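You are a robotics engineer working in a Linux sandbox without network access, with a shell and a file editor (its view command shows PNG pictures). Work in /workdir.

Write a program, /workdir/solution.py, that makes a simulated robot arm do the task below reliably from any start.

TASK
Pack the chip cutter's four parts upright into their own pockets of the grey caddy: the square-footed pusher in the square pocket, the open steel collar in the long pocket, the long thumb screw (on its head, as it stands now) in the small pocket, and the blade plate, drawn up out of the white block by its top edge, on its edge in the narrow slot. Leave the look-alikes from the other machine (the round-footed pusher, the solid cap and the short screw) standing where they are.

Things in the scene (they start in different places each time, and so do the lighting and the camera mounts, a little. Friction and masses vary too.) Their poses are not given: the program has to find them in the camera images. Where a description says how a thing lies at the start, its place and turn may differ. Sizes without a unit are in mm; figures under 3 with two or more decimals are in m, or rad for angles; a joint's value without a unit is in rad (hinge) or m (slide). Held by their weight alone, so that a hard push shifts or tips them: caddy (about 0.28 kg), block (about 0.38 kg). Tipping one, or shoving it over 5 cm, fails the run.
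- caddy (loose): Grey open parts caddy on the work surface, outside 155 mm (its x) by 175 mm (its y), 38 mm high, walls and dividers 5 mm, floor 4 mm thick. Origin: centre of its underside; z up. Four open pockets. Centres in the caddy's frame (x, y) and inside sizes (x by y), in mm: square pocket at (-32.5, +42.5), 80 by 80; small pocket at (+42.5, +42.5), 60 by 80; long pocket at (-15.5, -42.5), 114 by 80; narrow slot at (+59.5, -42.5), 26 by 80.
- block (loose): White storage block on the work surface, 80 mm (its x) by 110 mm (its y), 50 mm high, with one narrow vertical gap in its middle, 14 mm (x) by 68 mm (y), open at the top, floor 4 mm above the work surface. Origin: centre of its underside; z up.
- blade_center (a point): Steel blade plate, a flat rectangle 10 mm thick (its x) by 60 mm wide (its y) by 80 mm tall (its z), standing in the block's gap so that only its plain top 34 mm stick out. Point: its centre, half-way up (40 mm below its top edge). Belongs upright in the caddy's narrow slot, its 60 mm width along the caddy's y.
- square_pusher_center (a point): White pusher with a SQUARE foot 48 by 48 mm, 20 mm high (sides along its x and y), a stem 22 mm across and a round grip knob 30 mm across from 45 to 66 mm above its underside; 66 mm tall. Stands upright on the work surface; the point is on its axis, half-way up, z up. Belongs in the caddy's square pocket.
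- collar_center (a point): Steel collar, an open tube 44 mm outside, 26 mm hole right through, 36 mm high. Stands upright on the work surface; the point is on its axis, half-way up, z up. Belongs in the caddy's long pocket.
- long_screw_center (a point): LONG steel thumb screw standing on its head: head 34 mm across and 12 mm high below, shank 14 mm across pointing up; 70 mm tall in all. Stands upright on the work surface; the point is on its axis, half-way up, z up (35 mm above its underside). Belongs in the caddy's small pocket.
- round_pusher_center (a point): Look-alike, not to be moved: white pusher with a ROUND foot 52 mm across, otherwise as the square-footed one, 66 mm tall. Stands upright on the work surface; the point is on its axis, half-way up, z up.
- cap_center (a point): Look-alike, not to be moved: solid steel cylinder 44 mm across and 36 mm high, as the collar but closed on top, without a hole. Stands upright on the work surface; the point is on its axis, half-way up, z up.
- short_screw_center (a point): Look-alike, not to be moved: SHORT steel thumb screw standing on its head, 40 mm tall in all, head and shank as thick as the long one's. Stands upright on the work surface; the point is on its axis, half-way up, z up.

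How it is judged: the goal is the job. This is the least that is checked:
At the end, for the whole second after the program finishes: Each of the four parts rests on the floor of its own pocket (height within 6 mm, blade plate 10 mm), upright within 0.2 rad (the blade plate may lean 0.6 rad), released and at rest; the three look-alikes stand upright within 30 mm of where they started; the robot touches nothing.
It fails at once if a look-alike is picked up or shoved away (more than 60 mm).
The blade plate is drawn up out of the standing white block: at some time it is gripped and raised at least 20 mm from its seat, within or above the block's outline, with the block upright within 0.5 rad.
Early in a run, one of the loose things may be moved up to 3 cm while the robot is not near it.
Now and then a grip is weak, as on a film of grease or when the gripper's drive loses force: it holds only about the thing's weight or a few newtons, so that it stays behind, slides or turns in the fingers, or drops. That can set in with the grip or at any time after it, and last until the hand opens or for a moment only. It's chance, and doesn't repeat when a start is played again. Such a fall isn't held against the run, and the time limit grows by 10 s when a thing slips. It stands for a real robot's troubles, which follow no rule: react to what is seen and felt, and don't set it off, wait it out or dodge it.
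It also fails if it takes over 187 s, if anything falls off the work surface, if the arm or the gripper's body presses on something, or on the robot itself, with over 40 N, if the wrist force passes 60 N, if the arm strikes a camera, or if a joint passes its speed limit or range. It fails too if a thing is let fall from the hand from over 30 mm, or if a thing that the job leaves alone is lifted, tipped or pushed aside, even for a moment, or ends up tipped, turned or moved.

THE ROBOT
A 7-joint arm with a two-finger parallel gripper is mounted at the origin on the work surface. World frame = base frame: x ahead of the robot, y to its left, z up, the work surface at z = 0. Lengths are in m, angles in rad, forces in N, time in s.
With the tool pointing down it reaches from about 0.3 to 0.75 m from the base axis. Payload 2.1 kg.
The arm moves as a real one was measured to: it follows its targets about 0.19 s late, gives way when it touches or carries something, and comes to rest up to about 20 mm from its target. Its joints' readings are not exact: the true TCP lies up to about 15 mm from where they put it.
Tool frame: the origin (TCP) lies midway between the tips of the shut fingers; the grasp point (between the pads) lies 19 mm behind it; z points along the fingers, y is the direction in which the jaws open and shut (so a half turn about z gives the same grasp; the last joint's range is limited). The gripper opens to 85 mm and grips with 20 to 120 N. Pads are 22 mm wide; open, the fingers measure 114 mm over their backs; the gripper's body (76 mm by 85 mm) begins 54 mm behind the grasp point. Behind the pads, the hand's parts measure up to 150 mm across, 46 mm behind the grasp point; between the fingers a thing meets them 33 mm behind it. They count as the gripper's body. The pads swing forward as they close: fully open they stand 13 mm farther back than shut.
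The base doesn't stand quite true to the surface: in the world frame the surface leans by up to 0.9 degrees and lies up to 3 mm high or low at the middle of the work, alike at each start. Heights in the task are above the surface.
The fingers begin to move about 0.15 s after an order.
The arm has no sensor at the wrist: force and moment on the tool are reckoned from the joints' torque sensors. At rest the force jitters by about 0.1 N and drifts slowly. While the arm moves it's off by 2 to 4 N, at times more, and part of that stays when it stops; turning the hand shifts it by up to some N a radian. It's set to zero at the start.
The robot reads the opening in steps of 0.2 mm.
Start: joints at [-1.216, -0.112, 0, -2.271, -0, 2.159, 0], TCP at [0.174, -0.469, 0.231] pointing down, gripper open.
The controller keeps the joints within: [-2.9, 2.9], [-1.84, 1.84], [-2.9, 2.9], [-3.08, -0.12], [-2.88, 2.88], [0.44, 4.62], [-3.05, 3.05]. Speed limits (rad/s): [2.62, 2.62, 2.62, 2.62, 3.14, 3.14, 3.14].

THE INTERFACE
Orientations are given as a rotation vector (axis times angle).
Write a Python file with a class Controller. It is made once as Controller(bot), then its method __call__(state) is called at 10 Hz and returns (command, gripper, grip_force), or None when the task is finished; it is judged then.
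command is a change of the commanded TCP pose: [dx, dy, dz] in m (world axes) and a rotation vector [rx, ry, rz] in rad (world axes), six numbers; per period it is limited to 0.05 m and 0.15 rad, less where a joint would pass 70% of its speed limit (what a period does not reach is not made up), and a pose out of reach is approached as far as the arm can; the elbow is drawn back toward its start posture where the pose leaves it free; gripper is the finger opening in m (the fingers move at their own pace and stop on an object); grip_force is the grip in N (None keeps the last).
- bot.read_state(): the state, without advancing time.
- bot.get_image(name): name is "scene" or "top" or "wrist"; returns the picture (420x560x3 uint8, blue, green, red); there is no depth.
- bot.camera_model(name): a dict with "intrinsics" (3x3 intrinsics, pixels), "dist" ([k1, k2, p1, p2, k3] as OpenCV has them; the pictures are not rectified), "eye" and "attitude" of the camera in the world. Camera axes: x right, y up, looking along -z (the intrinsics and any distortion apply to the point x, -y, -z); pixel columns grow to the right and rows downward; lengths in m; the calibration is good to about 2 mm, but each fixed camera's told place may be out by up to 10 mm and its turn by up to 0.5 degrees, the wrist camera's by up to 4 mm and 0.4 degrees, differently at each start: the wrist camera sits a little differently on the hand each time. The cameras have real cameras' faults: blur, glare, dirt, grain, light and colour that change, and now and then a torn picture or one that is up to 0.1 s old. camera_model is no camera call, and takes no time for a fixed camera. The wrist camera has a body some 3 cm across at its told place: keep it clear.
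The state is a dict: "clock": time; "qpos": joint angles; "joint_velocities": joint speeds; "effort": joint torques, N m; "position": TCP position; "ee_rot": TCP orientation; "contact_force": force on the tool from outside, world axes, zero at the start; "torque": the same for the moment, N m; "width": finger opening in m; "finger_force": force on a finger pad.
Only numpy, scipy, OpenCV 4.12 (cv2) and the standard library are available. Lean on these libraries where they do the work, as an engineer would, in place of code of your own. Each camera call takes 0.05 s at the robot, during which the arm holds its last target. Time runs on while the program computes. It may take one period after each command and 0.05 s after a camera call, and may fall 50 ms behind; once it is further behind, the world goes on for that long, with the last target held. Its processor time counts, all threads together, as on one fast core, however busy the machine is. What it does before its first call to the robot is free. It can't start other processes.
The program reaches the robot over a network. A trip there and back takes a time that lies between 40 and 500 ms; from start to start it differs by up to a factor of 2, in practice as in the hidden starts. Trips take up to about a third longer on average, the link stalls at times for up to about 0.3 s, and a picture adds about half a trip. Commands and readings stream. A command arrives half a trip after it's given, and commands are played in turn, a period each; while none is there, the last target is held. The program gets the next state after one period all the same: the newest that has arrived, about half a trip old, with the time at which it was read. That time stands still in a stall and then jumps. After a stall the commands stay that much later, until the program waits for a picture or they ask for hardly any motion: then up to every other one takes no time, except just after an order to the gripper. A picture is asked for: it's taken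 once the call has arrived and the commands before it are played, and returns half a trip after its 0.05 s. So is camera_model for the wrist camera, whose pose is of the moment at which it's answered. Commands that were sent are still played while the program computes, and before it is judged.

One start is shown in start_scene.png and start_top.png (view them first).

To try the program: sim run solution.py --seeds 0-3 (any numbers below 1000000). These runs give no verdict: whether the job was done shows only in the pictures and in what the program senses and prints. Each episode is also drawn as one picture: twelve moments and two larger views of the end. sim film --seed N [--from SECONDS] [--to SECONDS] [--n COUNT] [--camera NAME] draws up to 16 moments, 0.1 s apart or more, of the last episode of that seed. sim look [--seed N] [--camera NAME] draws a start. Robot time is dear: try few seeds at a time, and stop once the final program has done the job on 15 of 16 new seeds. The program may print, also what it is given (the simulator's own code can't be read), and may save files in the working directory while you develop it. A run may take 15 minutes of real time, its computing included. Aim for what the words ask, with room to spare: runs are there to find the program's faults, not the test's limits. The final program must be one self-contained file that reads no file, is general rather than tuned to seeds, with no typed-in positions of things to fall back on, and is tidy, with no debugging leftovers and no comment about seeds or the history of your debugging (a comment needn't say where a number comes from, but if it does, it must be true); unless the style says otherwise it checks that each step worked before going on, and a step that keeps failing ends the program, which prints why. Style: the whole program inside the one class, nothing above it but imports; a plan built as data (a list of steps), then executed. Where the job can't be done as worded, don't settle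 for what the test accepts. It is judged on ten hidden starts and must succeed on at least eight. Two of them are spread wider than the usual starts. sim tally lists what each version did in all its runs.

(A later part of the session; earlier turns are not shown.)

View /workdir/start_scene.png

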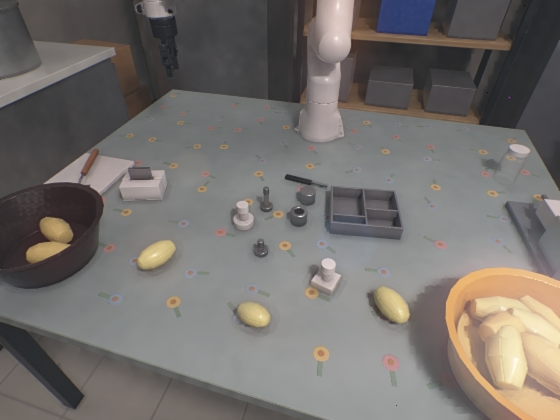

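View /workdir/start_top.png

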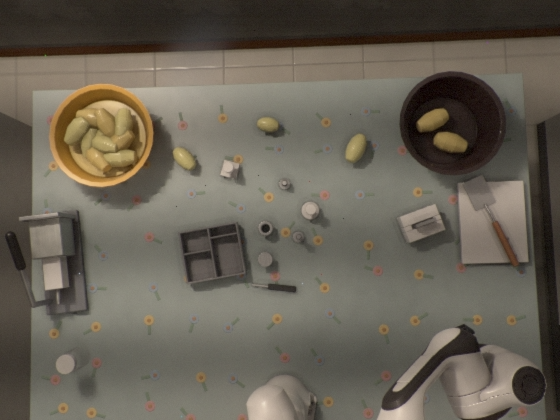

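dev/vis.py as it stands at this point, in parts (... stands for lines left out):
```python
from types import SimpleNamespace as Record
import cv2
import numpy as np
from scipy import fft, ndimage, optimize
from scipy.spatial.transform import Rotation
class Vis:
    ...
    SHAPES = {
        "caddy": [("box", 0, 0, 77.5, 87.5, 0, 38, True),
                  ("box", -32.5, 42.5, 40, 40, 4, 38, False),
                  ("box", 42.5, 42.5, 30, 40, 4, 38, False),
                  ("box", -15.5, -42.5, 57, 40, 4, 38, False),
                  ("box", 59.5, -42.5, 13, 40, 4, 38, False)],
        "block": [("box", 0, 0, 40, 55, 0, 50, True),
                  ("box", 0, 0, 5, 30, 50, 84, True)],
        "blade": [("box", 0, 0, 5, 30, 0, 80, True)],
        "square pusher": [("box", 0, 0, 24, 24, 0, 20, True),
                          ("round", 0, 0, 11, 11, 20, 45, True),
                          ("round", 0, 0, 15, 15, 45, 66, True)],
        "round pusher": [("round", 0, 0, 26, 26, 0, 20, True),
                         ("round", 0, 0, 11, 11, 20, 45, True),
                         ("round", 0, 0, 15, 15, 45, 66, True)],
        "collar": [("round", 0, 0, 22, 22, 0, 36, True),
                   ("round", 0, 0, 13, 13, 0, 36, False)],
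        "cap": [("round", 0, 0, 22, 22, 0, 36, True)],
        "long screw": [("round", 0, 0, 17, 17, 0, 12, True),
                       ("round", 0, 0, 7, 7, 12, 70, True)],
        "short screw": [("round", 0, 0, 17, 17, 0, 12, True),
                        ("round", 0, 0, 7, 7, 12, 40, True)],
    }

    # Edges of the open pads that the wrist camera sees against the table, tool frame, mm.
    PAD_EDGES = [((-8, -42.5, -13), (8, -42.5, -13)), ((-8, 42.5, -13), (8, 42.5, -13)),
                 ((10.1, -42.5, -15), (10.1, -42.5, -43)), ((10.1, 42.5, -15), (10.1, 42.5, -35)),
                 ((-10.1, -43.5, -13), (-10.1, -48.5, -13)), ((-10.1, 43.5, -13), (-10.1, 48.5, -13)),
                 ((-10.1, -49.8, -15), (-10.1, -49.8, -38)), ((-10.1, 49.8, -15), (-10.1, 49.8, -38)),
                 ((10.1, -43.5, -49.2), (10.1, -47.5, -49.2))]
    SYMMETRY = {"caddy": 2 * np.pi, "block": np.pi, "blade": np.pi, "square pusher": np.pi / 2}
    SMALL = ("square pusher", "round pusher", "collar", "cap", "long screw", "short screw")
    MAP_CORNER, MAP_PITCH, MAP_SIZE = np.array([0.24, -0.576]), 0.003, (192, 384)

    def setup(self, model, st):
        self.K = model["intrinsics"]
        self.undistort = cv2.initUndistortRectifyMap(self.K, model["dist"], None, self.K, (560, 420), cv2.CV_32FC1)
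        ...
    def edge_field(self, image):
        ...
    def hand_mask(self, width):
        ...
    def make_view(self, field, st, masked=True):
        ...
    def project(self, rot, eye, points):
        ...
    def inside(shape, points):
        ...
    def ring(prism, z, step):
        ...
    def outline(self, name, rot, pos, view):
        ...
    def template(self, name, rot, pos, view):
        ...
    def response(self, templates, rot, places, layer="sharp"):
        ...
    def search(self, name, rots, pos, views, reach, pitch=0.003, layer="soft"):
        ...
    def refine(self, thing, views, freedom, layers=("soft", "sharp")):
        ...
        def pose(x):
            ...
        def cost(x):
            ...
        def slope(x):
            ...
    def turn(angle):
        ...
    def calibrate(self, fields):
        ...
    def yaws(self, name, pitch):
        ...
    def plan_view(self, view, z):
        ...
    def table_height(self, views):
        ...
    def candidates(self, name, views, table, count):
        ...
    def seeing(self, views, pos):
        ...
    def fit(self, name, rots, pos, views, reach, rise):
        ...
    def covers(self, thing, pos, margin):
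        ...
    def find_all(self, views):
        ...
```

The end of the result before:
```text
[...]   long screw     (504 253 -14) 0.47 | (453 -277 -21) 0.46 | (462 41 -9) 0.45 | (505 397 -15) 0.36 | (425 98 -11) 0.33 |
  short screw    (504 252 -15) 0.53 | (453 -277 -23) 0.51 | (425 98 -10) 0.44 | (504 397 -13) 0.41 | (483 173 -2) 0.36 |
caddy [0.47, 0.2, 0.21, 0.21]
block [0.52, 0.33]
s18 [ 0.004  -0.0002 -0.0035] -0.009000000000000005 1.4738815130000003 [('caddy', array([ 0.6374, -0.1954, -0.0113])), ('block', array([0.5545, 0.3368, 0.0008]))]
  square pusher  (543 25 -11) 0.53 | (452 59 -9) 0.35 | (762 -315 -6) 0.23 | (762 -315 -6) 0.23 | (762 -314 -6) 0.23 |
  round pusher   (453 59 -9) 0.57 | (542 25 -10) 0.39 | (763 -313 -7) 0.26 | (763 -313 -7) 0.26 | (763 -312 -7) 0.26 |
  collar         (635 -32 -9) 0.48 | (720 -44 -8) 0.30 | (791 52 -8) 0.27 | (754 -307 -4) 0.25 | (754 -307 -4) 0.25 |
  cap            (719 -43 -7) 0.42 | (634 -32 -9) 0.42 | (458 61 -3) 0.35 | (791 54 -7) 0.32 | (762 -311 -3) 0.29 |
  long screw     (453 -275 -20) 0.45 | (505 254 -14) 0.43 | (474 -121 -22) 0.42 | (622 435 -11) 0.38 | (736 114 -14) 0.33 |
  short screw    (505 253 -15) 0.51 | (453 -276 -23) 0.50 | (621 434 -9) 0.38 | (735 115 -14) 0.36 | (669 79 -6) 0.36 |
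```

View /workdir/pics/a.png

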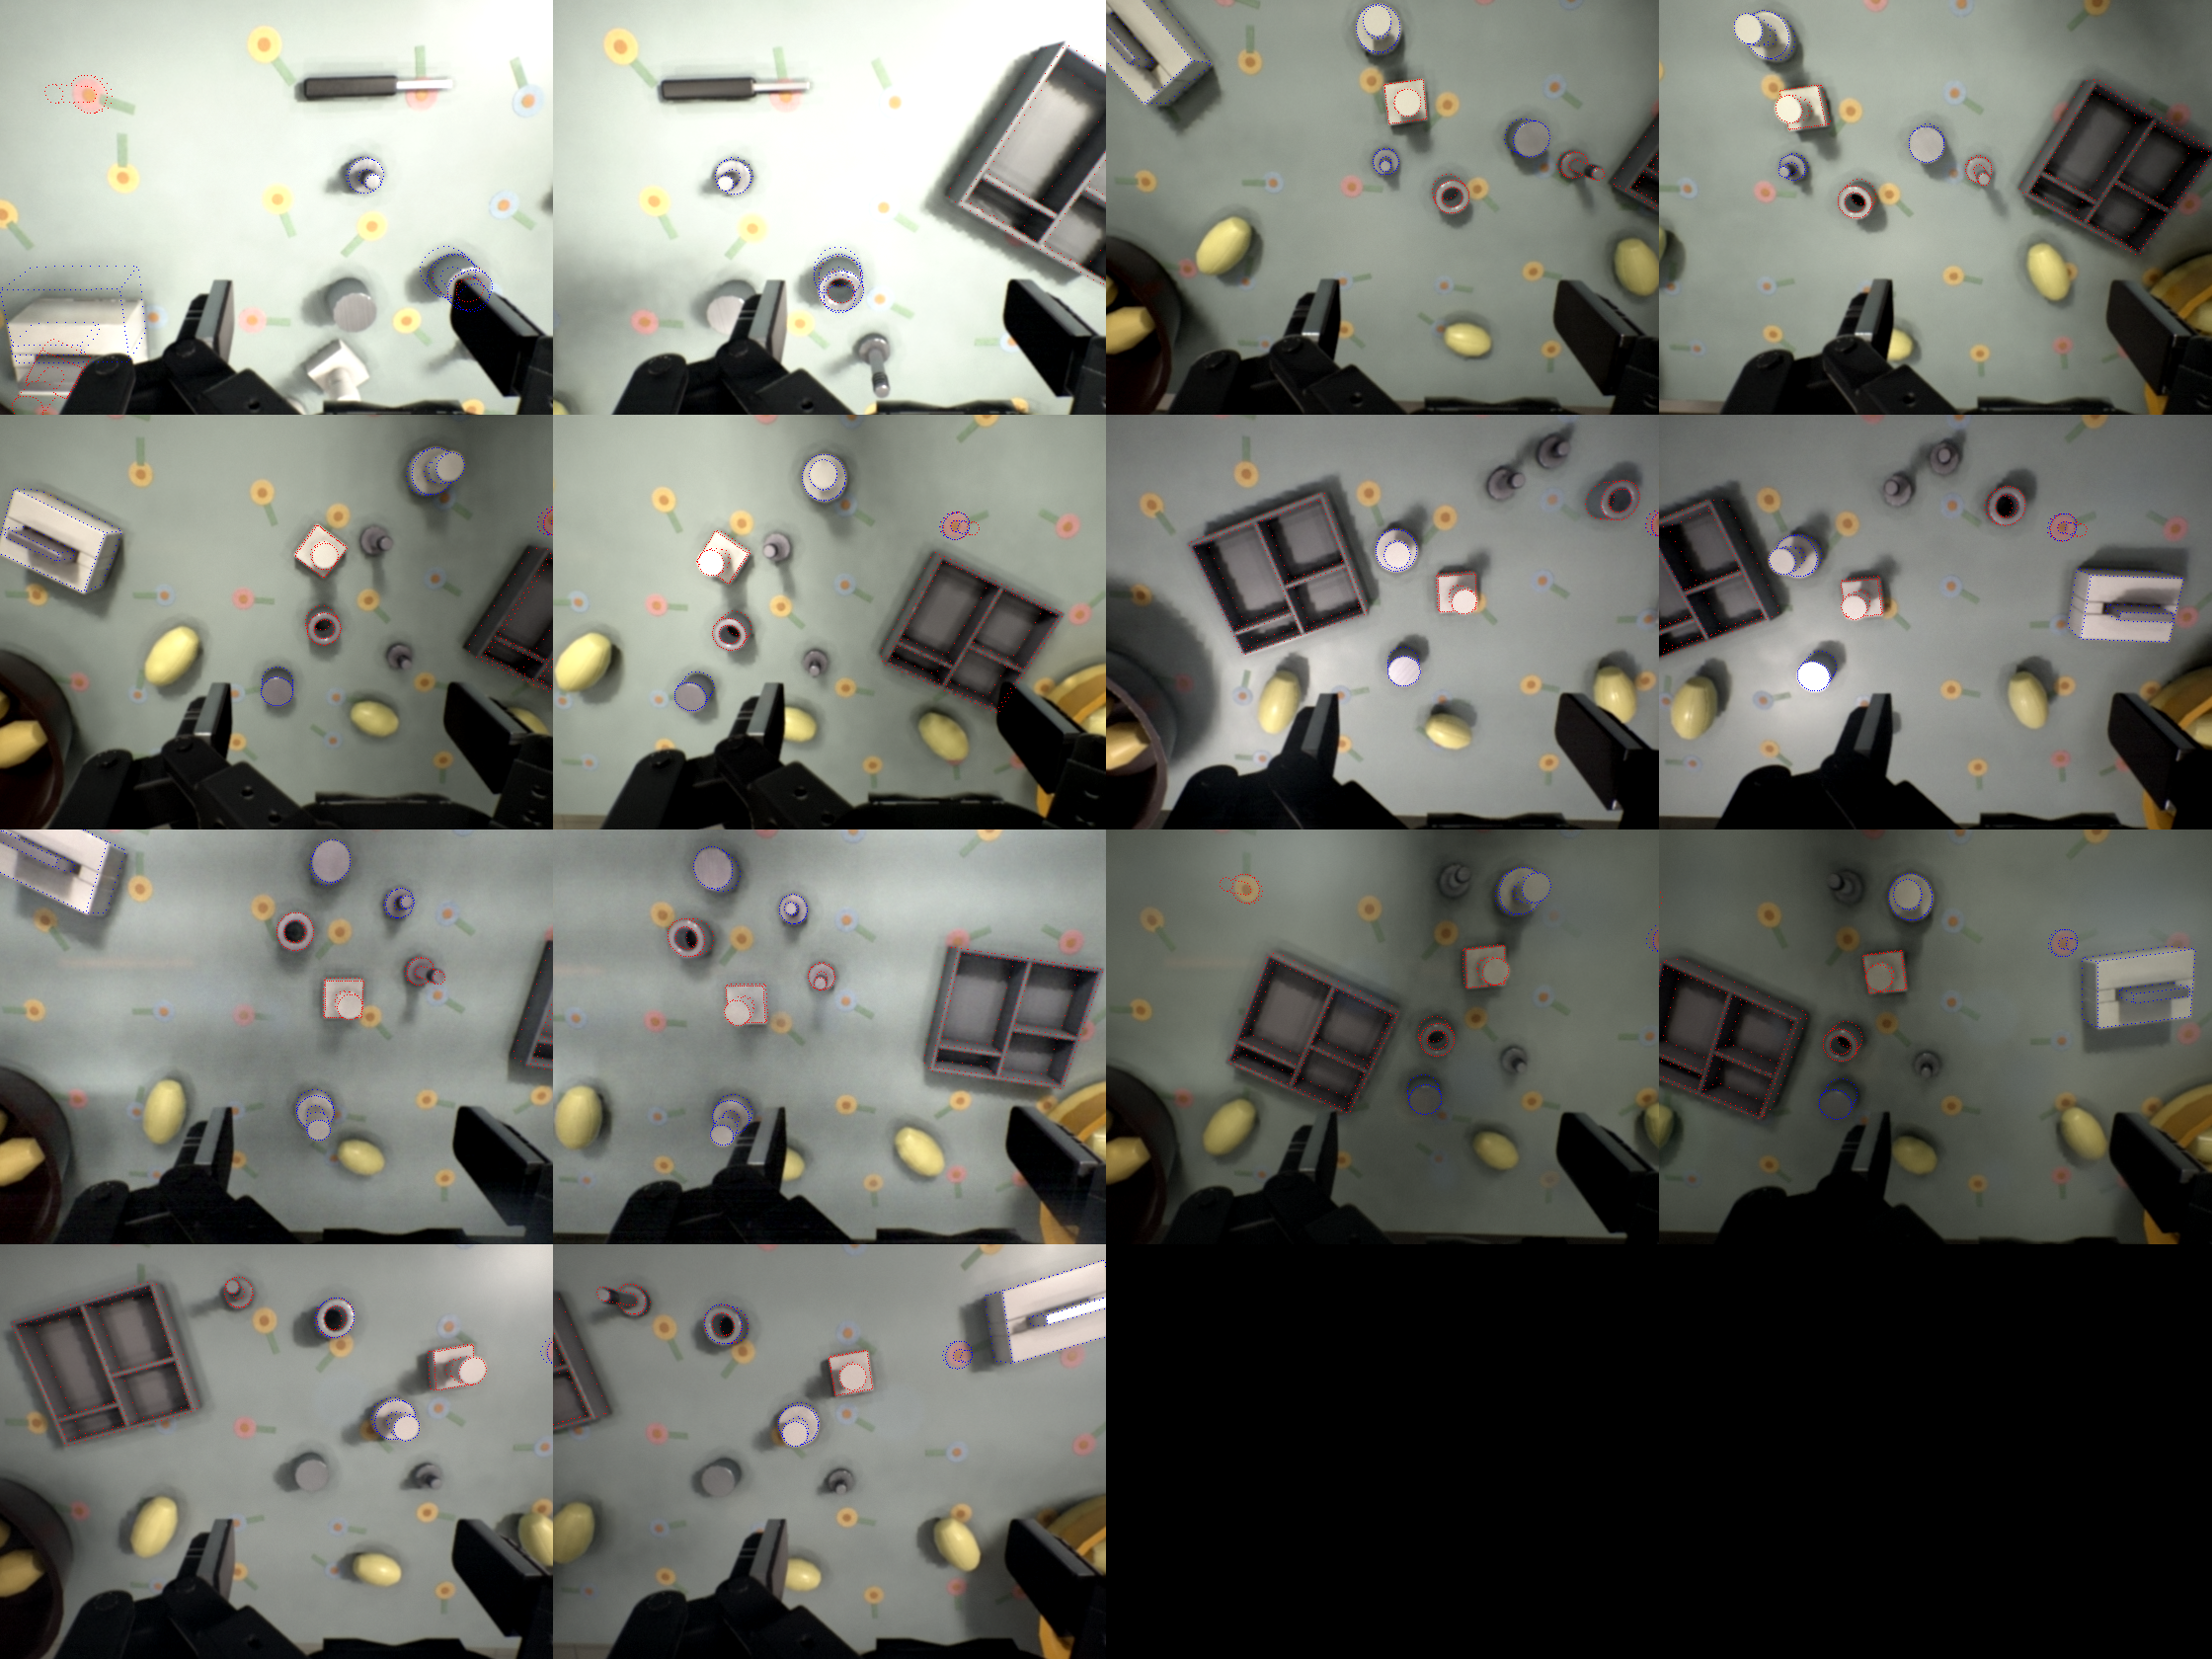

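```bash
cd /workdir; cat > solution.py <<'E'
from types import SimpleNamespace as Record

import cv2
import numpy as np
from scipy import fft, ndimage, optimize
from scipy.spatial.transform import Rotation


class Controller:
    """Packs the chip cutter's four parts into the caddy.

    Things are found by matching the edges of their known shapes in wrist camera pictures.
    Each is measured again from close by just before it is needed, so that the errors of
    the arm's readings cancel. The steps of the plan are generators that yield commands.
    """

    class StepFailed(Exception):
        """A step's check did not hold."""

    # Shapes are made of upright prisms, in mm: (form, x, y, half x, half y, bottom, top, solid).
    SHAPES = {
        "caddy": [("box", 0, 0, 77.5, 87.5, 0, 38, True),
                  ("box", -32.5, 42.5, 40, 40, 4, 38, False),
                  ("box", 42.5, 42.5, 30, 40, 4, 38, False),
                  ("box", -15.5, -42.5, 57, 40, 4, 38, False),
                  ("box", 59.5, -42.5, 13, 40, 4, 38, False)],
        "block": [("box", 0, 0, 40, 55, 0, 50, True),
                  ("box", 0, 0, 5, 30, 50, 84, True)],
        "blade": [("box", 0, 0, 5, 30, 0, 80, True)],
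        "square pusher": [("box", 0, 0, 24, 24, 0, 20, True),
                          ("round", 0, 0, 11, 11, 20, 45, True),
                          ("round", 0, 0, 15, 15, 45, 66, True)],
        "round pusher": [("round", 0, 0, 26, 26, 0, 20, True),
                         ("round", 0, 0, 11, 11, 20, 45, True),
                         ("round", 0, 0, 15, 15, 45, 66, True)],
        "collar": [("round", 0, 0, 22, 22, 0, 36, True),
                   ("round", 0, 0, 13, 13, 0, 36, False)],
        "cap": [("round", 0, 0, 22, 22, 0, 36, True)],
        "long screw": [("round", 0, 0, 17, 17, 0, 12, True),
                       ("round", 0, 0, 7, 7, 12, 70, True)],
        "short screw": [("round", 0, 0, 17, 17, 0, 12, True),
                        ("round", 0, 0, 7, 7, 12, 40, True)],
    }
    SYMMETRY = {"caddy": 2 * np.pi, "block": np.pi, "blade": np.pi, "square pusher": np.pi / 2}
    SMALL = ("square pusher", "round pusher", "collar", "cap", "long screw", "short screw")
    # grip: height of the TCP above the part's underside; width: the part's size between the pads.
    PARTS = {
        "long screw": Record(pocket=2, twin="short screw", grip=0.037, width=0.014),
        "square pusher": Record(pocket=1, twin="round pusher", grip=0.037, width=0.030),
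        "collar": Record(pocket=3, twin="cap", grip=0.013, width=0.044),
        "blade": Record(pocket=4, twin=None, grip=0.054, width=0.010),
    }
    # Edges of the open pads that the wrist camera sees against the table: tool frame, mm.
    PAD_EDGES = [((-8, -42.5, -13), (8, -42.5, -13)), ((-8, 42.5, -13), (8, 42.5, -13)),
                 ((10.1, -42.5, -15), (10.1, -42.5, -43)), ((10.1, 42.5, -15), (10.1, 42.5, -35)),
                 ((-10.1, -43.5, -13), (-10.1, -48.5, -13)), ((-10.1, 43.5, -13), (-10.1, 48.5, -13)),
                 ((-10.1, -49.8, -15), (-10.1, -49.8, -38)), ((-10.1, 49.8, -15), (-10.1, 49.8, -38)),
                 ((10.1, -43.5, -49.2), (10.1, -47.5, -49.2))]
    SURVEY = [(0.52, -0.26, 0.35), (0.53, -0.07, 0.35), (0.53, 0.12, 0.35), (0.52, 0.31, 0.35)]
    MAP_CORNER, MAP_PITCH, MAP_SIZE = np.array([0.24, -0.576]), 0.003, (192, 384)
    UP = np.array([0.0, 0.0, 1.0])
    OPEN = 0.085
    GRIP_FORCE = 60
    HOVER = 0.115       # TCP height at which the empty hand clears everything
    CARRY = 0.095       # height of a carried part's underside
    MATCH = 0.25        # edge agreement from which a thing counts as seen
    TRIES = 4

    def __init__(self, bot):
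        self.bot = bot
        self.things = {}
        self.plan = [("survey", None)]
        for part in self.PARTS:
            self.plan += [("pick", part), ("place", part), ("check", part)]
        self.commands = self.execute()

    def __call__(self, state):
        self.state = state
        return next(self.commands, None)

    # ---------------------------------------------------------------- the plan

    def execute(self):
        self.start_up()
        failures = {}
        while self.plan:
            step, part = self.plan.pop(0)
            try:
                yield from getattr(self, step)(part)
            except self.StepFailed as reason:
                failures[part] = failures.get(part, 0) + 1
                print(f"{self.state['clock']:.1f} s: {step} {part or ''} failed: {reason}")
                return
        print("All four parts are packed.")

    def require(self, condition, reason):
        if not condition:
            raise self.StepFailed(reason)

    def start_up(self):
        model = self.bot.camera_model("wrist")
        pos, rot = self.hand_pose()
        self.K = model["intrinsics"]
        self.undistort = cv2.initUndistortRectifyMap(self.K, model["dist"], None, self.K, (560, 420), cv2.CV_32FC1)
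        self.mount_rot = rot.T @ self.spin(model["attitude"]) @ np.diag([1, -1, -1])
        self.mount_pos = rot.T @ (model["eye"] - pos)
        self.goal_pos, self.goal_rot = self.sent_pos, self.sent_rot = pos, rot
        self.trim = np.zeros(6)
        self.opening = self.OPEN
        self.held = None

    def survey(self, _):
        shots = []
        for pos in self.SURVEY:
            yield from self.move(np.array(pos), self.down(0), speed=0.3)
            yield from self.rest()
            shots.append(self.shoot())
        self.calibrate(shots)
        self.find_all([self.make_view(shot) for shot in shots])

    def pick(self, name):
        part = self.PARTS[name]
        self.opening = self.OPEN
        for _ in range(4):
            thing = self.things[name]
            rot = self.grasp_turn(thing)
            yield from self.travel(np.r_[thing.pos[:2], self.table(thing.pos) + self.HOVER], rot)
            view = yield from self.look()
            self.measure_part(name, view)
            if np.linalg.norm((self.things[name].pos - thing.pos)[:2]) < 0.015:
                break
        else:
            raise self.StepFailed("its place does not settle")
        thing = self.things[name]
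        rot = self.grasp_turn(thing)
        grasp = thing.pos + part.grip * self.UP
        self.opening = part.width + 0.026
        above = thing.pos + (self.height(name) + 0.012) * self.UP
        yield from self.move(np.r_[grasp[:2], self.goal_pos[2]], rot)
        yield from self.move(above, rot, speed=0.12, steer=True)
        yield from self.settle(0.003)
        yield from self.move(grasp, rot, speed=0.06, steer=True)
        yield from self.settle(0.0015)
        yield from self.close(part.width)
        self.require(abs(self.state["width"] - part.width) < 0.005, "the fingers did not close on it")
        pos, rot = self.hand_pose()
        self.held = Record(name=name, rot=rot.T @ thing.rot, pos=rot.T @ (thing.pos - pos) * [1, 0, 1])
        del self.things[name]
        yield from self.move(np.r_[grasp[:2], self.table(grasp) + self.CARRY + part.grip], self.goal_rot, speed=0.09, steer=True)

    def place(self, name):
        part = self.PARTS[name]
        rot = self.place_turn(name)
        caddy = self.things["caddy"]
        height = caddy.pos[2] + self.CARRY + part.grip
        viewpoint = caddy.pos + rot @ [0.04, -0.02, 0]
        yield from self.travel(np.r_[viewpoint[:2], height], rot, speed=0.2)
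        view = yield from self.look()
        self.measure("caddy", view)
        self.measure_held(view)
        rot = self.place_turn(name)
        seat = self.pocket(name) - rot @ self.held.pos
        yield from self.move(np.r_[seat[:2], height], rot, speed=0.15)
        yield from self.move(seat + 0.048 * self.UP, rot, speed=0.08, steer=True)
        yield from self.settle(0.0015)
        gap = yield from self.lower(seat)
        self.require(gap < 0.012, "it met something above the pocket's floor")
        yield from self.release(part.width + 0.016)
        self.things[name] = Record(name=name, rot=self.upright(rot @ self.held.rot), pos=self.pocket(name))
        self.held = None
        yield from self.move(np.r_[seat[:2], seat[2] - part.grip + self.HOVER], rot, speed=0.12, steer=True)

    def check(self, name):
        self.opening = self.OPEN
        view = yield from self.look()
        thing = self.things[name]
        seen = self.fit(name, [thing.rot], thing.pos, [view], 0.012, 0.003)
        self.require(seen.score > 0.1, "it is not seen standing in its pocket")

    # ---------------------------------------------------------------- geometry of the job

    @staticmethod
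    def spin(vector):
        return cv2.Rodrigues(np.array(vector, float))[0]

    def turn(self, angle):
        return self.spin(angle * self.UP)

    def down(self, yaw):
        return self.turn(yaw) @ np.diag([1.0, -1.0, -1.0])

    @staticmethod
    def yaw(rot):
        return np.arctan2(rot[1, 0], rot[0, 0])

    def upright(self, rot):
        return self.turn(self.yaw(rot))

    def height(self, name):
        return max(prism[6] for prism in self.SHAPES[name]) / 1000

    def table(self, pos):
        return self.plane @ [pos[0] - 0.55, pos[1], 1]

    def pocket(self, name):
        caddy = self.things["caddy"]
        prism = self.SHAPES["caddy"][self.PARTS[name].pocket]
        return caddy.pos + caddy.rot @ np.array([prism[1], prism[2], prism[5]]) / 1000

    def covers(self, thing, pos, margin):
        half = np.array(self.SHAPES[thing.name][0][3:5]) / 1000
        return np.all(np.abs((pos - thing.pos) @ thing.rot)[:2] < half + margin)

    def obstacles(self, ignored):
        clouds = [self.clutter]
        for thing in self.things.values():
            if thing.name not in ignored:
                rings = [self.ring(p, z, 5)[:, :3] for p in self.SHAPES[thing.name] for z in p[5:7]]
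                clouds.append(np.vstack(rings) / 1000 @ thing.rot.T + thing.pos)
        return np.vstack(clouds)

    @staticmethod
    def clearance(cloud, pos, rot, opening):
        """Room between the points and the hand as it moves along its axis down to the pose."""
        x, y, z = ((cloud - pos) @ rot).T
        half = opening / 2
        boxes = [(0.012, half + 0.015, 0), (0.02, min(0.075, half + 0.036), 0.036), (0.038, 0.075, 0.068)]
        return min(np.maximum(np.hypot(np.maximum(abs(x) - hx, 0), np.maximum(abs(y) - hy, 0)),
                              2 * (z + back)).min() for hx, hy, back in boxes)

    def best_turn(self, yaws, pos, opening, ignored):
        """Of the given yaws, one that leaves the hand room and keeps the wrist near its middle."""
        cloud = self.obstacles(ignored)
        bearing = np.arctan2(pos[1], pos[0])

        def merit(yaw):
            twist = abs((yaw - bearing + np.pi) % (2 * np.pi) - np.pi)
            room = min(self.clearance(cloud, pos, self.down(yaw), opening), 0.025)
            return room - 0.003 * twist - 0.002 * self.angle(self.down(yaw), self.goal_rot) - (twist > 2.4)
        return self.down(max(yaws, key=merit))

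    def grasp_turn(self, thing):
        part = self.PARTS[thing.name]
        if thing.name == "blade":
            yaws = self.yaw(thing.rot) + np.array([-0.5, 0.5]) * np.pi
        else:
            yaws = np.arange(-np.pi, np.pi, np.pi / 24)
        return self.best_turn(yaws, thing.pos + part.grip * self.UP, part.width + 0.026, [thing.name])

    def place_turn(self, name):
        part = self.PARTS[name]
        base = self.yaw(self.things["caddy"].rot)
        if name == "square pusher":
            yaws = base + self.yaw(self.held.rot) + np.arange(4) * np.pi / 2
        elif name == "long screw":
            yaws = base + np.array([0, np.pi])
        else:
            yaws = base + np.array([-0.5, 0.5]) * np.pi
        return self.best_turn(yaws, self.pocket(name) + part.grip * self.UP, part.width + 0.016, [name])

    # ---------------------------------------------------------------- motion

    def hand_pose(self):
        return np.array(self.state["position"]), self.spin(self.state["ee_rot"])

    @staticmethod
    def between(target, rot):
        return Rotation.from_matrix(target @ rot.T).as_rotvec()

    def angle(self, target, rot):
        return np.linalg.norm(self.between(target, rot))

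    def pose_error(self):
        pos, rot = self.hand_pose()
        return np.r_[self.goal_pos - pos, self.between(self.goal_rot, rot)]

    def tick(self, steer=(0, 0, 0, 0, 0, 0)):
        """One period's command toward the goal; the steered axes integrate the arm's offset away."""
        limit = np.array([0.03, 0.03, 0.02, 0.08, 0.08, 0.1])
        self.trim = np.clip(self.trim + 0.14 * np.array(steer) * self.pose_error(), -limit, limit)
        pos, rot = self.goal_pos + self.trim[:3], self.spin(self.trim[3:]) @ self.goal_rot
        command = np.r_[pos - self.sent_pos, self.between(rot, self.sent_rot)]
        self.sent_pos, self.sent_rot = pos, rot
        yield command, self.opening, self.GRIP_FORCE
        if self.held:
            self.require(self.state["width"] > self.PARTS[self.held.name].width - 0.005, "it slipped out of the fingers")

    def move(self, pos, rot, speed=0.25, steer=False):
        """A smooth straight move; steer keeps a vertical move on its line."""
        start_pos, start_rot = self.goal_pos, self.goal_rot
        bearing = [np.arctan2(p[1], p[0]) for p in (start_pos, pos)]
        twist = [(self.yaw(r) - b + np.pi) % (2 * np.pi) - np.pi for r, b in zip((start_rot, rot), bearing)]
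        swing = bearing[1] + twist[1] - bearing[0] - twist[0]
        tilt = self.between(self.turn(-swing) @ rot, start_rot)
        distance = np.linalg.norm(pos - start_pos)
        duration = max(distance / speed, np.sqrt(6 * distance / 1.0), abs(swing) / 0.85,
                       abs(twist[1] - twist[0]) / 1.0, np.linalg.norm(tilt) / 0.6)
        for u in np.linspace(0, 1, int(10 * duration) + 2)[1:]:
            share = u * u * (3 - 2 * u)
            self.goal_pos = start_pos + share * (pos - start_pos)
            self.goal_rot = self.turn(share * swing) @ self.spin(share * tilt) @ start_rot
            yield from self.tick(np.array([1, 1, 0, 1, 1, 1]) * (steer and u * duration > 0.4))

    def travel(self, pos, rot, speed=0.25):
        self.trim = self.trim * 0.5
        yield from self.move(pos, rot, speed)

    def wait(self, periods):
        for _ in range(periods):
            yield from self.tick()

    def rest(self):
        yield from self.wait(4)
        for _ in range(15):
            if np.abs(self.state["joint_velocities"]).max() < 0.025:
                return
            yield from self.tick()

    def settle(self, tolerance):
        for period in range(25):
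            error = self.pose_error()
            if (period > 2 and np.linalg.norm(error[:2]) < tolerance and abs(error[2]) < 2 * tolerance
                    and np.linalg.norm(error[3:]) < 12 * tolerance):
                return
            yield from self.tick((1, 1, period > 4, 1, 1, 1))

    def lower(self, seat):
        """Goes down until the held part bears on something; returns the height left to the seat."""
        forces = []
        while self.goal_pos[2] > seat[2] - 0.012:
            self.goal_pos = self.goal_pos - (0.004 if self.goal_pos[2] > seat[2] + 0.012 else 0.0015) * self.UP
            yield from self.tick((1, 1, 0, 1, 1, 1))
            forces.append(self.state["contact_force"][2])
            if forces[-1] - np.median(forces[:8]) > 4.5:
                break
        gap = self.state["position"][2] - seat[2]
        self.goal_pos = np.r_[self.goal_pos[:2], self.state["position"][2]]
        return gap

    def close(self, width):
        while self.opening > width - 0.004:
            self.opening -= 0.007
            yield from self.tick()
        self.opening = 0.0
        yield from self.wait(6)

    def release(self, opening):
        held, self.held = self.held, None
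        self.opening = opening
        for _ in range(20):
            yield from self.tick()
            if self.state["width"] > opening - 0.003:
                break
        self.held = held

    # ---------------------------------------------------------------- pictures

    def shoot(self):
        """A wrist picture as an edge field (strength and doubled angle) and a map of warm colour."""
        image = cv2.remap(self.bot.get_image("wrist"), *self.undistort, cv2.INTER_LINEAR)
        self.state = self.bot.read_state()
        logs = np.log(cv2.GaussianBlur(np.float32(image), (0, 0), 0.8) + np.float32(0.25 * np.median(image) + 4))
        grey, red, blue = cv2.split(cv2.transform(logs, np.float32([[0.25, 0.45, 0.3], [0, -1.6, 1.6], [0.7, -0.35, -0.35]])))
        field = 0
        for channel in (grey, cv2.GaussianBlur(red, (0, 0), 1), cv2.GaussianBlur(blue, (0, 0), 1)):
            field = field + (cv2.Scharr(channel, -1, 1, 0, scale=1 / 32) + 1j * cv2.Scharr(channel, -1, 0, 1, scale=1 / 32)) ** 2
        size = np.sqrt(np.abs(field)) + 1e-6
        floor = cv2.GaussianBlur(size, (0, 0), 3) + 3 * np.median(size[::4, ::4]) + 0.006
        warmth = logs[..., 2] - logs[..., 0]
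        pos, rot = self.hand_pose()
        return Record(field=np.complex64(field / (size * np.hypot(size, floor))), pos=pos, rot=rot, image=image,
                      warm=np.float32(warmth - np.median(warmth[:280]) > 0.27), width=self.state["width"])

    def look(self):
        yield from self.rest()
        return self.make_view(self.shoot())

    def hand_mask(self, width):
        mask = np.ones((420, 560), np.float32)
        half, tip = 500 * width, -13 * (width / self.OPEN) ** 3
        finger = [(x, y, z) for x in (-12, 13) for y in (half - 1, half + 14) for z in (tip, tip - 45)]
        links = [(x, y, z) for x in (-19, 19) for y, z in ((half, tip - 38), (half + 27, tip - 42), (62, -88), (5, -88))]
        for corners in (finger, links):
            for side in (1, -1):
                pixels = self.project(self.mount_rot, self.mount_pos, np.array(corners) * [1, side, 1] / 1000)
                cv2.fillConvexPoly(mask, cv2.convexHull(np.int32(pixels)), 0)
        mask[400:] = mask[:3] = mask[:, :3] = mask[:, -3:] = 0
        return mask

    def make_view(self, shot, free=None):
        if free is None:
            free = self.hand_mask(shot.width)
        field = shot.field * free * (1 - cv2.dilate(shot.warm, np.ones((3, 3))))
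        sharp = cv2.merge([field.real, field.imag, free, shot.warm * free])
        return Record(rot=shot.rot @ self.mount_rot, eye=shot.pos + shot.rot @ self.mount_pos, shot=shot,
                      sharp=sharp, soft=cv2.GaussianBlur(sharp, (0, 0), 2) * np.float32([1.6, 1.6, 1, 1]))

    def project(self, rot, eye, points):
        rays = (points - eye) @ (rot @ self.K.T)
        return rays[..., :2] / rays[..., 2:]

    def calibrate(self, shots):
        """Corrects the camera's place on the hand from where the open pads appear."""
        everywhere = np.ones((420, 560), np.float32)
        mean = Record(field=np.mean([s.field for s in shots], 0), warm=0 * everywhere, pos=np.zeros(3), rot=np.eye(3))
        views = [self.make_view(mean, everywhere)]
        pads = self.best(self.search("pads", [np.eye(3)], z * self.UP, views, 0.008, 0.0008, "sharp")
                         for z in np.linspace(-0.007, 0.007, 15))
        pads = self.refine(pads, views, [0.02, 0.02, 0.02, 0, 0, 0], ["sharp"])
        self.require(pads.score > self.MATCH, "the fingers are not seen")
        self.mount_pos = self.mount_pos - pads.pos

    # ---------------------------------------------------------------- shape matching

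    @staticmethod
    def best(fits):
        return max(fits, key=lambda fit: fit.score)

    @staticmethod
    def inside(shape, points):
        filled = np.zeros(points.shape[:-1], bool)
        for form, cx, cy, hx, hy, z0, z1, solid in shape:
            x, y, z = abs(points[..., 0] - cx), abs(points[..., 1] - cy), points[..., 2]
            skin = 0.4 if solid else -0.4
            within = np.hypot(x, y) < hx - skin if form == "round" else (x < hx - skin) & (y < hy - skin)
            within &= (z > z0 + skin) & (z < z1 - skin)
            filled = filled | within if solid else filled & ~within
        return filled

    @staticmethod
    def ring(prism, z, step):
        """Points and tangents around a prism at one height."""
        form, cx, cy, hx, hy = prism[:5]
        if form == "round":
            turn = np.linspace(0, 2 * np.pi, max(12, int(2 * np.pi * hx / step)), endpoint=False)
            x, y = np.cos(turn), np.sin(turn)
            tx, ty = -y, x
        else:
            u, v = ((np.arange(n) + 0.5) * 2 / n - 1 for n in (int(2 * hx / step) + 1, int(2 * hy / step) + 1))
            x, y = np.r_[u, u, v * 0 - 1, v * 0 + 1], np.r_[u * 0 - 1, u * 0 + 1, v, v]
            tx = np.r_[np.ones(2 * len(u)), np.zeros(2 * len(v))]
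            ty = 1 - tx
        return np.c_[cx + hx * x, cy + hy * y, x * 0 + z, tx, ty, x * 0]

    def outline(self, name, rot, pos, view):
        """Points and tangents of the edges that face the view, in the thing's frame."""
        if name == "pads":
            starts, ends = np.array(self.PAD_EDGES).transpose(1, 0, 2) / 1000
            return np.vstack(np.linspace(starts, ends, 10)), np.tile(ends - starts, (10, 1))
        shape = self.SHAPES[name]
        eye = 1000 * (view.eye - pos) @ rot
        step = {"caddy": 8, "block": 5}.get(name, 3)
        edges = []
        for prism in shape:
            form, cx, cy, hx, hy, z0, z1, solid = prism
            edges += [self.ring(prism, z1, step), self.ring(prism, z0, 2 * step)]
            posts = []
            if form == "box":
                posts = [(cx + a * hx, cy + b * hy) for a in (-1, 1) for b in (-1, 1)]
            elif solid:
                spread = np.arccos(min(1, hx / np.hypot(*eye[:2])))
                posts = [(hx * np.cos(a), hx * np.sin(a)) for a in np.arctan2(eye[1], eye[0]) + [-spread, spread]]
            count = int((z1 - z0) * np.hypot(*eye[:2]) / np.linalg.norm(eye) / step)
            edges += [[[x, y, z0 + (z1 - z0) * (k + 0.5) / count, 0, 0, 1]] for x, y in posts for k in range(count)]
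        edges = np.vstack(edges)
        rays = eye - edges[:, :3]
        rays /= np.linalg.norm(rays, axis=1, keepdims=True)
        along = np.r_[1, 2, 3.5, 5:90:4][:, None, None]
        edges = edges[~self.inside(shape, edges[:, :3] + along * rays).any(0)]
        return edges[:, :3] / 1000, edges[:, 3:]

    def template(self, name, rot, pos, view):
        points, tangents = self.outline(name, rot, pos, view)
        world = points @ rot.T + pos
        step = self.project(view.rot, view.eye, world + 1e-4 * tangents @ rot.T) - self.project(view.rot, view.eye, world)
        angle = 2 * np.arctan2(step[:, 0], -step[:, 1])
        return Record(view=view, points=points, normal=np.float32([np.cos(angle), np.sin(angle)]).T)

    def agreement(self, templates, rot, places, layer="sharp"):
        """How well the pictures' edges run along the templates, for each of several places."""
        total = seen = count = 0
        for t in templates:
            matrix = t.view.rot @ self.K.T
            rays = np.float32((places - t.view.eye) @ matrix)[:, None] + np.float32(t.points @ rot.T @ matrix)
            values = cv2.remap(getattr(t.view, layer), rays[..., :2] / rays[..., 2:], None, cv2.INTER_LINEAR)
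            total = total + values[..., 0] @ t.normal[:, 0] + values[..., 1] @ t.normal[:, 1]
            seen = seen + values[..., 2].sum(1)
            count += len(t.points)
        return total / np.maximum(seen, 0.6 * count)

    def search(self, name, rots, pos, views, reach, pitch=0.002, layer="soft"):
        """The best of the given turns on a level grid of places about pos."""
        steps = np.arange(-reach, reach + 1e-6, pitch)
        places = pos + np.stack(np.meshgrid(steps, steps, 0.0), -1).reshape(-1, 3)
        fits = []
        for rot in rots:
            scores = self.agreement([self.template(name, rot, pos, v) for v in views], rot, places, layer)
            fits.append(Record(name=name, rot=rot, pos=places[scores.argmax()], score=scores.max()))
        return self.best(fits)

    def refine(self, thing, views, freedom, layers=("soft", "sharp")):
        """The best pose near the given one; freedom is the expected error along and about x, y, z."""
        freedom = np.array(freedom, float)
        loose = freedom > 0
        unit = np.repeat([0.001, 0.012], 3)[loose]

        def pose(x):
            change = np.zeros(6)
            change[loose] = x * unit
            return self.spin(change[3:]) @ thing.rot, thing.pos + change[:3]

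        def cost(x):
            rot, pos = pose(x)
            return 0.2 * np.sum((x * unit / freedom[loose]) ** 2) - 50 * self.agreement(templates, rot, pos[None], layer)[0]

        def slope(x):
            return np.array([cost(x + d) - cost(x - d) for d in 0.4 * np.eye(len(x))]) / 0.8

        x = np.zeros(loose.sum())
        for layer in layers:
            templates = [self.template(thing.name, *pose(x), v) for v in views]
            x = optimize.minimize(cost, x, jac=slope, method="L-BFGS-B", options=dict(maxiter=15, maxls=5, ftol=2e-4)).x
        rot, pos = pose(x)
        return Record(name=thing.name, rot=rot, pos=pos, score=self.agreement(templates, rot, pos[None])[0])

    def seeing(self, views, pos):
        pixels = [self.project(v.rot, v.eye, pos + 0.03 * self.UP) for v in views]
        return [v for v, (col, row) in zip(views, pixels) if 10 < col < 550 and 0 < row < 390] or views[:1]

    def fit(self, name, rots, pos, views, reach, rise):
        """The pose of an upright thing within reach of pos, whose height is known to about rise."""
        views = self.seeing(views, pos)
        tilt = 0.015 if name == "caddy" else 0
        freedom = [0.02, 0.02, rise, tilt, tilt, 0.3 if name in self.SYMMETRY else 0]
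        return self.refine(self.search(name, rots, pos, views, reach), views, freedom)

    def all_turns(self, name, pitch):
        return [self.turn(a) for a in np.arange(0, self.SYMMETRY.get(name, pitch) - 1e-6, pitch)]

    # ---------------------------------------------------------------- finding things

    def plan_view(self, view, z):
        """The view carried onto the map at height z: edge field, validity and warm colour."""
        cells = np.c_[np.eye(3)[:, [1, 0]] * self.MAP_PITCH, np.r_[self.MAP_CORNER, z] - view.eye]
        flat = cv2.warpPerspective(view.soft, self.K @ view.rot.T @ cells, self.MAP_SIZE[::-1],
                                   flags=cv2.INTER_LINEAR | cv2.WARP_INVERSE_MAP)
        field = (flat[..., 0] - 1j * flat[..., 1]) * np.complex64(np.exp(2j * self.yaw(view.rot)))
        return field, flat[..., 2], flat[..., 3]

    def merged(self, views, z):
        field, valid, warm = map(sum, zip(*(self.plan_view(v, z) for v in views)))
        return field / (valid + 0.7), warm / (valid + 0.01)

    def candidates(self, name, views, table, count):
        """Poses, anywhere on the map, at which the thing's upward edges fit best."""
        shape = self.SHAPES[name]
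        spectra = {top: fft.fft2(self.merged(views, table + top / 1000)[0]) for top in {p[6] for p in shape}}
        rots = self.all_turns(name, 0.07 if name == "caddy" else 0.13)
        scores = []
        for rot in rots:
            product = 0
            for top, spectrum in spectra.items():
                edges = np.vstack([self.ring(p, top, 3) for p in shape if p[6] == top])
                cells = np.rint(edges[:, :3] @ rot.T / 1000 / self.MAP_PITCH).astype(int)
                along = edges[:, 3:] @ rot.T
                kernel = np.zeros(self.MAP_SIZE, np.complex64)
                np.add.at(kernel, (cells[:, 0], cells[:, 1]), -(along[:, 0] + 1j * along[:, 1]) ** 2)
                product = product + spectrum * fft.fft2(kernel).conj()
            scores.append(fft.ifft2(product).real)
        best, which = np.max(scores, 0), np.argmax(scores, 0)
        if name in self.SMALL:
            best[ndimage.maximum_filter(self.merged(views, table)[1], 5) > 0.3] = 0
        peaks = np.argwhere((best == ndimage.maximum_filter(best, 11)) & (best > 0))
        peaks = peaks[np.argsort(-best[tuple(peaks.T)])[:count]]
        return [Record(rot=rots[which[tuple(p)]], pos=np.r_[self.MAP_CORNER + p * self.MAP_PITCH, table]) for p in peaks]

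    def find_all(self, views):
        table = max(np.linspace(-0.021, 0.021, 15), key=lambda z: np.linalg.norm(sum(self.plan_view(v, z)[0] for v in views)))
        things = {}
        for name in ("caddy", "block"):
            things[name] = self.best(self.fit(name, [c.rot, c.rot @ self.turn(np.pi)], c.pos, views, 0.006, 0.01)
                                     for c in self.candidates(name, views, table, 4))
        spots = []
        for name in self.SMALL:
            free = [c.pos for c in self.candidates(name, views, table, 24)
                    if not any(self.covers(t, c.pos, 0.01) for t in things.values())]
            spots += [p for p in free[:8] if all(np.linalg.norm(p - s) > 0.022 for s in spots)]
        fits = [[self.search(name, self.all_turns(name, 0.2), p, self.seeing(views, p), 0.012, 0.003) for p in spots]
                for name in self.SMALL]
        for row in fits:
            for k in np.argsort([-f.score for f in row])[:6]:
                row[k] = self.fit(row[k].name, [row[k].rot], row[k].pos, views, 0, 0.003)
        for row, column in zip(*optimize.linear_sum_assignment([[-f.score for f in row] for row in fits])):
            things[self.SMALL[row]] = fits[row][column]
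        self.fits = fits
        for thing in things.values():
            self.require(thing.score > self.MATCH, f"the {thing.name} is not found")
        places = np.array([t.pos for t in things.values()])
        terms = np.vstack([np.c_[places[:, 0] - 0.55, places[:, 1], np.ones(len(places))], [[0.2, 0, 0], [0, 0.1, 0]]])
        self.plane = np.linalg.lstsq(terms, np.r_[places[:, 2], 0, 0], rcond=None)[0]
        bulky = ndimage.binary_opening(self.merged(views, table + 0.025)[1] > 0.4, np.ones((9, 9)))
        cells = np.argwhere(bulky & ~ndimage.binary_erosion(bulky))
        self.clutter = np.c_[self.MAP_CORNER + cells * self.MAP_PITCH, np.full(len(cells), table + 0.05)]
        things["blade"] = Record(name="blade", rot=things["block"].rot, pos=things["block"].pos + 0.004 * self.UP)
        self.things = things

    def measure(self, name, view):
        """Measures a thing again from close by, allowing for its having been nudged."""
        old = self.things[name]
        rise = 0.008 if name in ("caddy", "block") else 0.004
        turns = (-0.24, -0.16, -0.08, 0, 0.08, 0.16, 0.24) if name in self.SYMMETRY else (0,)
        rough = self.search(name, [self.turn(a) @ old.rot for a in turns], old.pos, [view], 0.042, 0.003)
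        fits = [self.fit(name, [r.rot], r.pos, [view], 0.008, rise) for r in (old, rough)]
        new = self.best(fits)
        self.require(new.score > self.MATCH, f"the {name} is not seen where it was")
        self.things[name] = new
        return new

    def measure_part(self, name, view):
        if name == "blade":
            block = self.measure("block", view)
            self.things[name] = Record(name=name, rot=block.rot, pos=block.pos + 0.004 * self.UP)
            return
        thing = self.measure(name, view)
        twin = self.PARTS[name].twin
        rival = self.fit(twin, [thing.rot], thing.pos, [view], 0.008, 0.004)

    def measure_held(self, view):
        pos, rot = view.shot.pos, view.shot.rot
        thing = Record(name=self.held.name, rot=rot @ self.held.rot, pos=pos + rot @ self.held.pos)
        seen = self.refine(thing, [view], [0.005, 0.005, 0.005, 0, 0, 0])
        print("held", self.held.pos, rot.T @ (seen.pos - pos), seen.score)
E
cat > dev/wrap.py <<'E'

import pickle as _pk, time as _tm
np.set_printoptions(precision=4,suppress=True,linewidth=200)
_Base=Controller
class Controller(_Base):
    def __init__(s,bot):
        s.L=[];s.S=[];s.F=[];s.tag='';s.E=[]
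        super().__init__(bot)
    def __call__(s,st):
        try: c=super().__call__(st)
        except Exception:
            import traceback;traceback.print_exc(file=__import__('sys').stdout);c=None
        s.L.append(dict(st,goal=s.goal_pos,trim=s.trim,err=s.pose_error(),op=s.opening,tag=s.tag))
        if c is None: _pk.dump(dict(L=s.L,S=s.S,F=s.F,E=s.E,model=(s.K,s.mount_rot,s.mount_pos),told=s.told),open('/workdir/data/run_%d.pkl'%(_tm.time()*1000),'wb'))
        return c
    def start_up(s):
        super().start_up(); s.told=s.mount_pos.copy()
    def shoot(s):
        r=super().shoot(); r.idx=len(s.S)
        s.S.append(dict(image=s.bot.last if hasattr(s.bot,'last') else None,st=s.state,tag=s.tag)); s.S[-1]['image']=s.lastimg; return r
    def refine(s,th,views,*a,**k):
        r=super().refine(th,views,*a,**k)
        s.F.append((vars(r).copy(),[getattr(v.shot,'idx',-1) for v in views]));return r
    def measure(s,name,view,*a):
        old=s.things[name];r=super().measure(name,view,*a)
        print('   measure',name,r.pos,'d',(r.pos-old.pos)*1000,'yaw %.2f sc %.2f'%(s.yaw(r.rot),r.score));return r
    def find_all(s,v):
        super().find_all(v);print('   found',' '.join('%s %.2f'%(t.name,t.score) for t in s.things.values() if hasattr(t,'score')),s.plane)
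    def lower(s,*a):
        s.tag+='/lower';g=yield from super().lower(*a);print('   gap %.1f mm'%(g*1000),'err',s.pose_error()[[0,1,3,4,5]]);s.tag=s.tag[:-6];return g
    def close(s,*a):
        e=s.pose_error();yield from super().close(*a);print('   closed',round(s.state['width'],4),round(s.state['finger_force'],1),e)
def _mk(n):
    def f(s,p):
        s.tag=n+' '+str(p);print('%.1f %s'%(s.state['clock'],s.tag));return (yield from getattr(_Base,n)(s,p))
    return f
for _n in ('survey','pick','place','check','find','stand_up','recheck'):
    if hasattr(_Base,_n): setattr(Controller,_n,_mk(_n))
class _Bot:
    def __init__(s,b,c): s.b=b;s.c=c
    def __getattr__(s,n): return getattr(s.b,n)
    def get_image(s,n): s.c.lastimg=s.b.get_image(n);return s.c.lastimg
_i=Controller.__init__
def _init(s,bot): _i(s,_Bot(bot,s))
Controller.__init__=_init
E
cat > dev/go.sh <<'E'
#!/bin/bash
# usage: go.sh [extra.py] seeds...
cd /workdir; X=""; if [[ $1 == *.py ]]; then X=$1; shift; fi
cat solution.py dev/wrap.py $X > dev/dbg.py
for s in "$@"; do sim run dev/dbg.py --seeds $s; mv data/run_*.pkl data/r$s.pkl; done
E
chmod +x dev/go.sh
cat > dev/off.py <<'E'
import sys,pickle,time,numpy as np,cv2;sys.path.insert(0,'/workdir')
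from solution import *
np.set_printoptions(precision=4,suppress=True,linewidth=200)
_l,_i=pickle.load(open('/workdir/data/s4.pkl','rb'));MODEL,ST0=_i[2][2],_i[2][3]
class Bot:
    def camera_model(s,n): return MODEL
    def get_image(s,n): return s.im
    def read_state(s): return s.st
def ctl():
    c=Controller(Bot());c.state=ST0;c.start_up();return c
def shot(c,im,st):
    c.bot.im,c.bot.st=im,st;r=c.shoot();r.image=cv2.remap(im,*c.undistort,cv2.INTER_LINEAR);return r
def load(f):
    d=pickle.load(open(f'/workdir/data/{f}.pkl','rb'));c=ctl()
    W=[(i['image'],i['st']) for i in d['S']] if isinstance(d,dict) else [(i[1],i[3]) for i in d[1] if i[0]=='wrist']
    return c,[shot(c,*w) for w in W],d
def draw(c,im,th,v,col=(0,0,255),k=1):
    p,_=c.outline(th.name,th.rot,th.pos,v)
    for q in c.project(v.rot,v.eye,p@th.rot.T+th.pos): cv2.circle(im,tuple(int(round(a)) for a in (q+.5)*k-.5),k//2,col,-1)
def grid(ims,n):
    ims=list(ims)+[ims[0]*0]*(-len(ims)%n);return np.vstack([np.hstack(ims[i:i+n]) for i in range(0,len(ims),n)])
E
cat > dev/t4.py <<'E'
from off import *
for f in sys.argv[1:]:
    c,S,d=load(f);S=S[:4];t=time.process_time();c.calibrate(S);V=[c.make_view(s) for s in S]
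    try:c.find_all(V)
    except c.StepFailed as e: print('FAIL',e)
    print(f,round(time.process_time()-t,2),c.plane,len(c.clutter))
    for row in c.fits:
        row.sort(key=lambda f:-f.score);print('  %-14s'%row[0].name,' '.join('%s(%d %d %d) %.2f |'%('*' if r is c.things.get(r.name) else '',*r.pos*1000,r.score) for r in row[:5]))
E
OMP_NUM_THREADS=1 python3 dev/t4.py s4 s6 s9 s11 s14 s18
```

```text
s4 1.52 [ 0.0115  0.0063 -0.0084] 508
  square pusher  *(547 -47 -10) 0.41 | (450 83 -9) 0.38 | (414 -574 -8) 0.22 | (537 27 -9) 0.20 | (734 -101 -10) 0.19 |
  round pusher   *(450 83 -9) 0.59 | (547 -46 -9) 0.29 | (645 -37 -9) 0.25 | (734 -96 -12) 0.24 | (414 -573 -9) 0.22 |
  collar         *(645 -40 -8) 0.54 | (738 -99 -8) 0.40 | (688 71 -14) 0.28 | (449 88 -12) 0.27 | (534 30 -9) 0.25 |
  cap            *(737 -100 -8) 0.55 | (645 -40 -8) 0.50 | (448 89 -12) 0.35 | (534 22 -20) 0.32 | (688 71 -14) 0.32 |
  long screw     (505 253 -10) 0.41 | *(533 21 -9) 0.36 | (621 434 -9) 0.33 | (504 397 -10) 0.30 | (694 71 -6) 0.29 |
  short screw    *(505 251 -11) 0.45 | (505 396 -10) 0.38 | (693 71 -6) 0.37 | (621 434 -8) 0.35 | (533 22 -7) 0.33 |
s6 1.36 [ 0.0138  0.0111 -0.0079] 422
  square pusher  *(586 -17 -7) 0.38 | (749 -47 -5) 0.33 | (504 -79 -15) 0.26 | (471 48 -9) 0.23 | (413 -574 -8) 0.23 |
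  round pusher   *(749 -47 -5) 0.47 | (505 -79 -16) 0.36 | (429 -45 -11) 0.28 | (586 -17 -6) 0.28 | (544 80 -9) 0.25 |
  collar         *(503 -82 -13) 0.58 | (426 -44 -13) 0.38 | (471 44 -16) 0.27 | (551 81 -13) 0.26 | (743 -44 -11) 0.23 |
  cap            *(426 -44 -14) 0.58 | (504 -82 -14) 0.52 | (551 80 -13) 0.31 | (469 46 -16) 0.30 | (740 -44 -11) 0.28 |
  long screw     *(551 79 -8) 0.44 | (469 44 -9) 0.38 | (508 -83 -5) 0.31 | (505 396 -11) 0.29 | (753 -53 -9) 0.23 |
  short screw    *(469 44 -9) 0.49 | (551 80 -6) 0.41 | (508 -84 -6) 0.36 | (505 396 -10) 0.35 | (582 -538 -10) 0.24 |
s9 1.45 [ 0.0017  0.0141 -0.0098] 412
  square pusher  *(527 116 -8) 0.60 | (527 116 -8) 0.60 | (594 49 -9) 0.35 | (472 -34 -12) 0.24 | (411 -570 -12) 0.24 |
  round pusher   *(594 49 -7) 0.54 | (526 115 -8) 0.43 | (526 116 -8) 0.43 | (472 -37 -19) 0.33 | (674 102 -12) 0.27 |
  collar         *(470 -37 -13) 0.62 | (667 -56 -10) 0.35 | (670 103 -18) 0.28 | (528 111 -12) 0.28 | (528 105 -12) 0.26 |
  cap            (470 -36 -14) 0.58 | *(667 -56 -10) 0.50 | (670 104 -18) 0.34 | (528 105 -12) 0.31 | (443 -155 -12) 0.29 |
  long screw     *(442 -153 -13) 0.47 | (621 437 -11) 0.34 | (469 -37 -6) 0.30 | (678 106 -12) 0.28 | (504 399 -12) 0.27 |
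  short screw    *(676 106 -9) 0.38 | (442 -153 -14) 0.38 | (469 -39 -1) 0.37 | (619 435 -10) 0.35 | (504 399 -12) 0.33 |
s11 1.33 [-0.0012  0.0183 -0.0106] 470
  square pusher  *(500 -76 -14) 0.55 | (416 -111 -14) 0.39 | (548 -59 -12) 0.24 | (570 147 -12) 0.24 | (412 -572 -12) 0.23 |
  round pusher   *(417 -111 -14) 0.57 | (500 -76 -12) 0.40 | (545 82 -15) 0.30 | (619 -14 -16) 0.28 | (582 147 -14) 0.25 |
  collar         *(618 -13 -12) 0.56 | (542 79 -11) 0.42 | (578 145 -20) 0.30 | (578 -99 -17) 0.29 | (501 -74 -12) 0.27 |
  cap            *(542 79 -11) 0.63 | (618 -14 -12) 0.51 | (578 145 -19) 0.35 | (577 -99 -17) 0.32 | (429 -113 -12) 0.32 |
  long screw     *(577 147 -9) 0.47 | (578 -99 -13) 0.34 | (623 439 -10) 0.32 | (506 401 -13) 0.29 | (581 -536 -12) 0.24 |
  short screw    *(578 -99 -12) 0.45 | (577 147 -8) 0.39 | (505 400 -11) 0.34 | (623 438 -10) 0.33 | (618 -15 0) 0.31 |
s14 1.37 [ 0.0107  0.0159 -0.0099] 466
  square pusher  *(597 -6 -10) 0.50 | (543 -87 -12) 0.39 | (479 173 -15) 0.28 | (411 -576 -11) 0.24 | (696 -65 -12) 0.23 |
  round pusher   *(543 -86 -12) 0.58 | (597 -6 -10) 0.40 | (478 174 -17) 0.39 | (456 40 -15) 0.26 | (464 186 -12) 0.26 |
  collar         *(479 173 -10) 0.63 | (703 -73 -10) 0.43 | (461 42 -19) 0.30 | (424 99 -17) 0.29 | (729 -374 -12) 0.27 |
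  cap            *(703 -73 -10) 0.61 | (479 173 -10) 0.58 | (462 43 -19) 0.38 | (539 -86 -6) 0.34 | (425 100 -13) 0.29 |
  long screw     *(462 41 -9) 0.46 | (425 98 -11) 0.33 | (504 398 -13) 0.30 | (483 172 -13) 0.26 | (618 432 -12) 0.23 |
  short screw    *(425 98 -11) 0.45 | (462 41 -9) 0.38 | (504 397 -12) 0.38 | (483 173 -5) 0.35 | (621 434 -11) 0.31 |
s18 1.5 [ 0.0107  0.0142 -0.0099] 537
  square pusher  *(543 25 -11) 0.53 | (452 59 -9) 0.35 | (631 -30 -16) 0.21 | (447 -23 -9) 0.18 | (669 80 -12) 0.16 |
  round pusher   *(453 59 -9) 0.58 | (542 25 -10) 0.40 | (632 -27 -14) 0.27 | (718 -39 -15) 0.23 | (798 54 -9) 0.23 |
  collar         *(635 -32 -9) 0.49 | (719 -44 -8) 0.30 | (456 58 -5) 0.25 | (663 79 -12) 0.25 | (444 -17 -9) 0.23 |
  cap            (634 -32 -9) 0.42 | *(719 -43 -7) 0.42 | (458 61 -5) 0.35 | (666 80 -18) 0.33 | (539 24 -10) 0.25 |
  long screw     *(441 -18 -10) 0.36 | (622 435 -10) 0.33 | (669 80 -8) 0.27 | (579 -537 -9) 0.24 | (738 -389 -9) 0.19 |
  short screw    *(504 253 -12) 0.43 | (669 79 -7) 0.37 | (621 434 -9) 0.34 | (441 -18 -6) 0.30 | (738 -391 -11) 0.29 |
```

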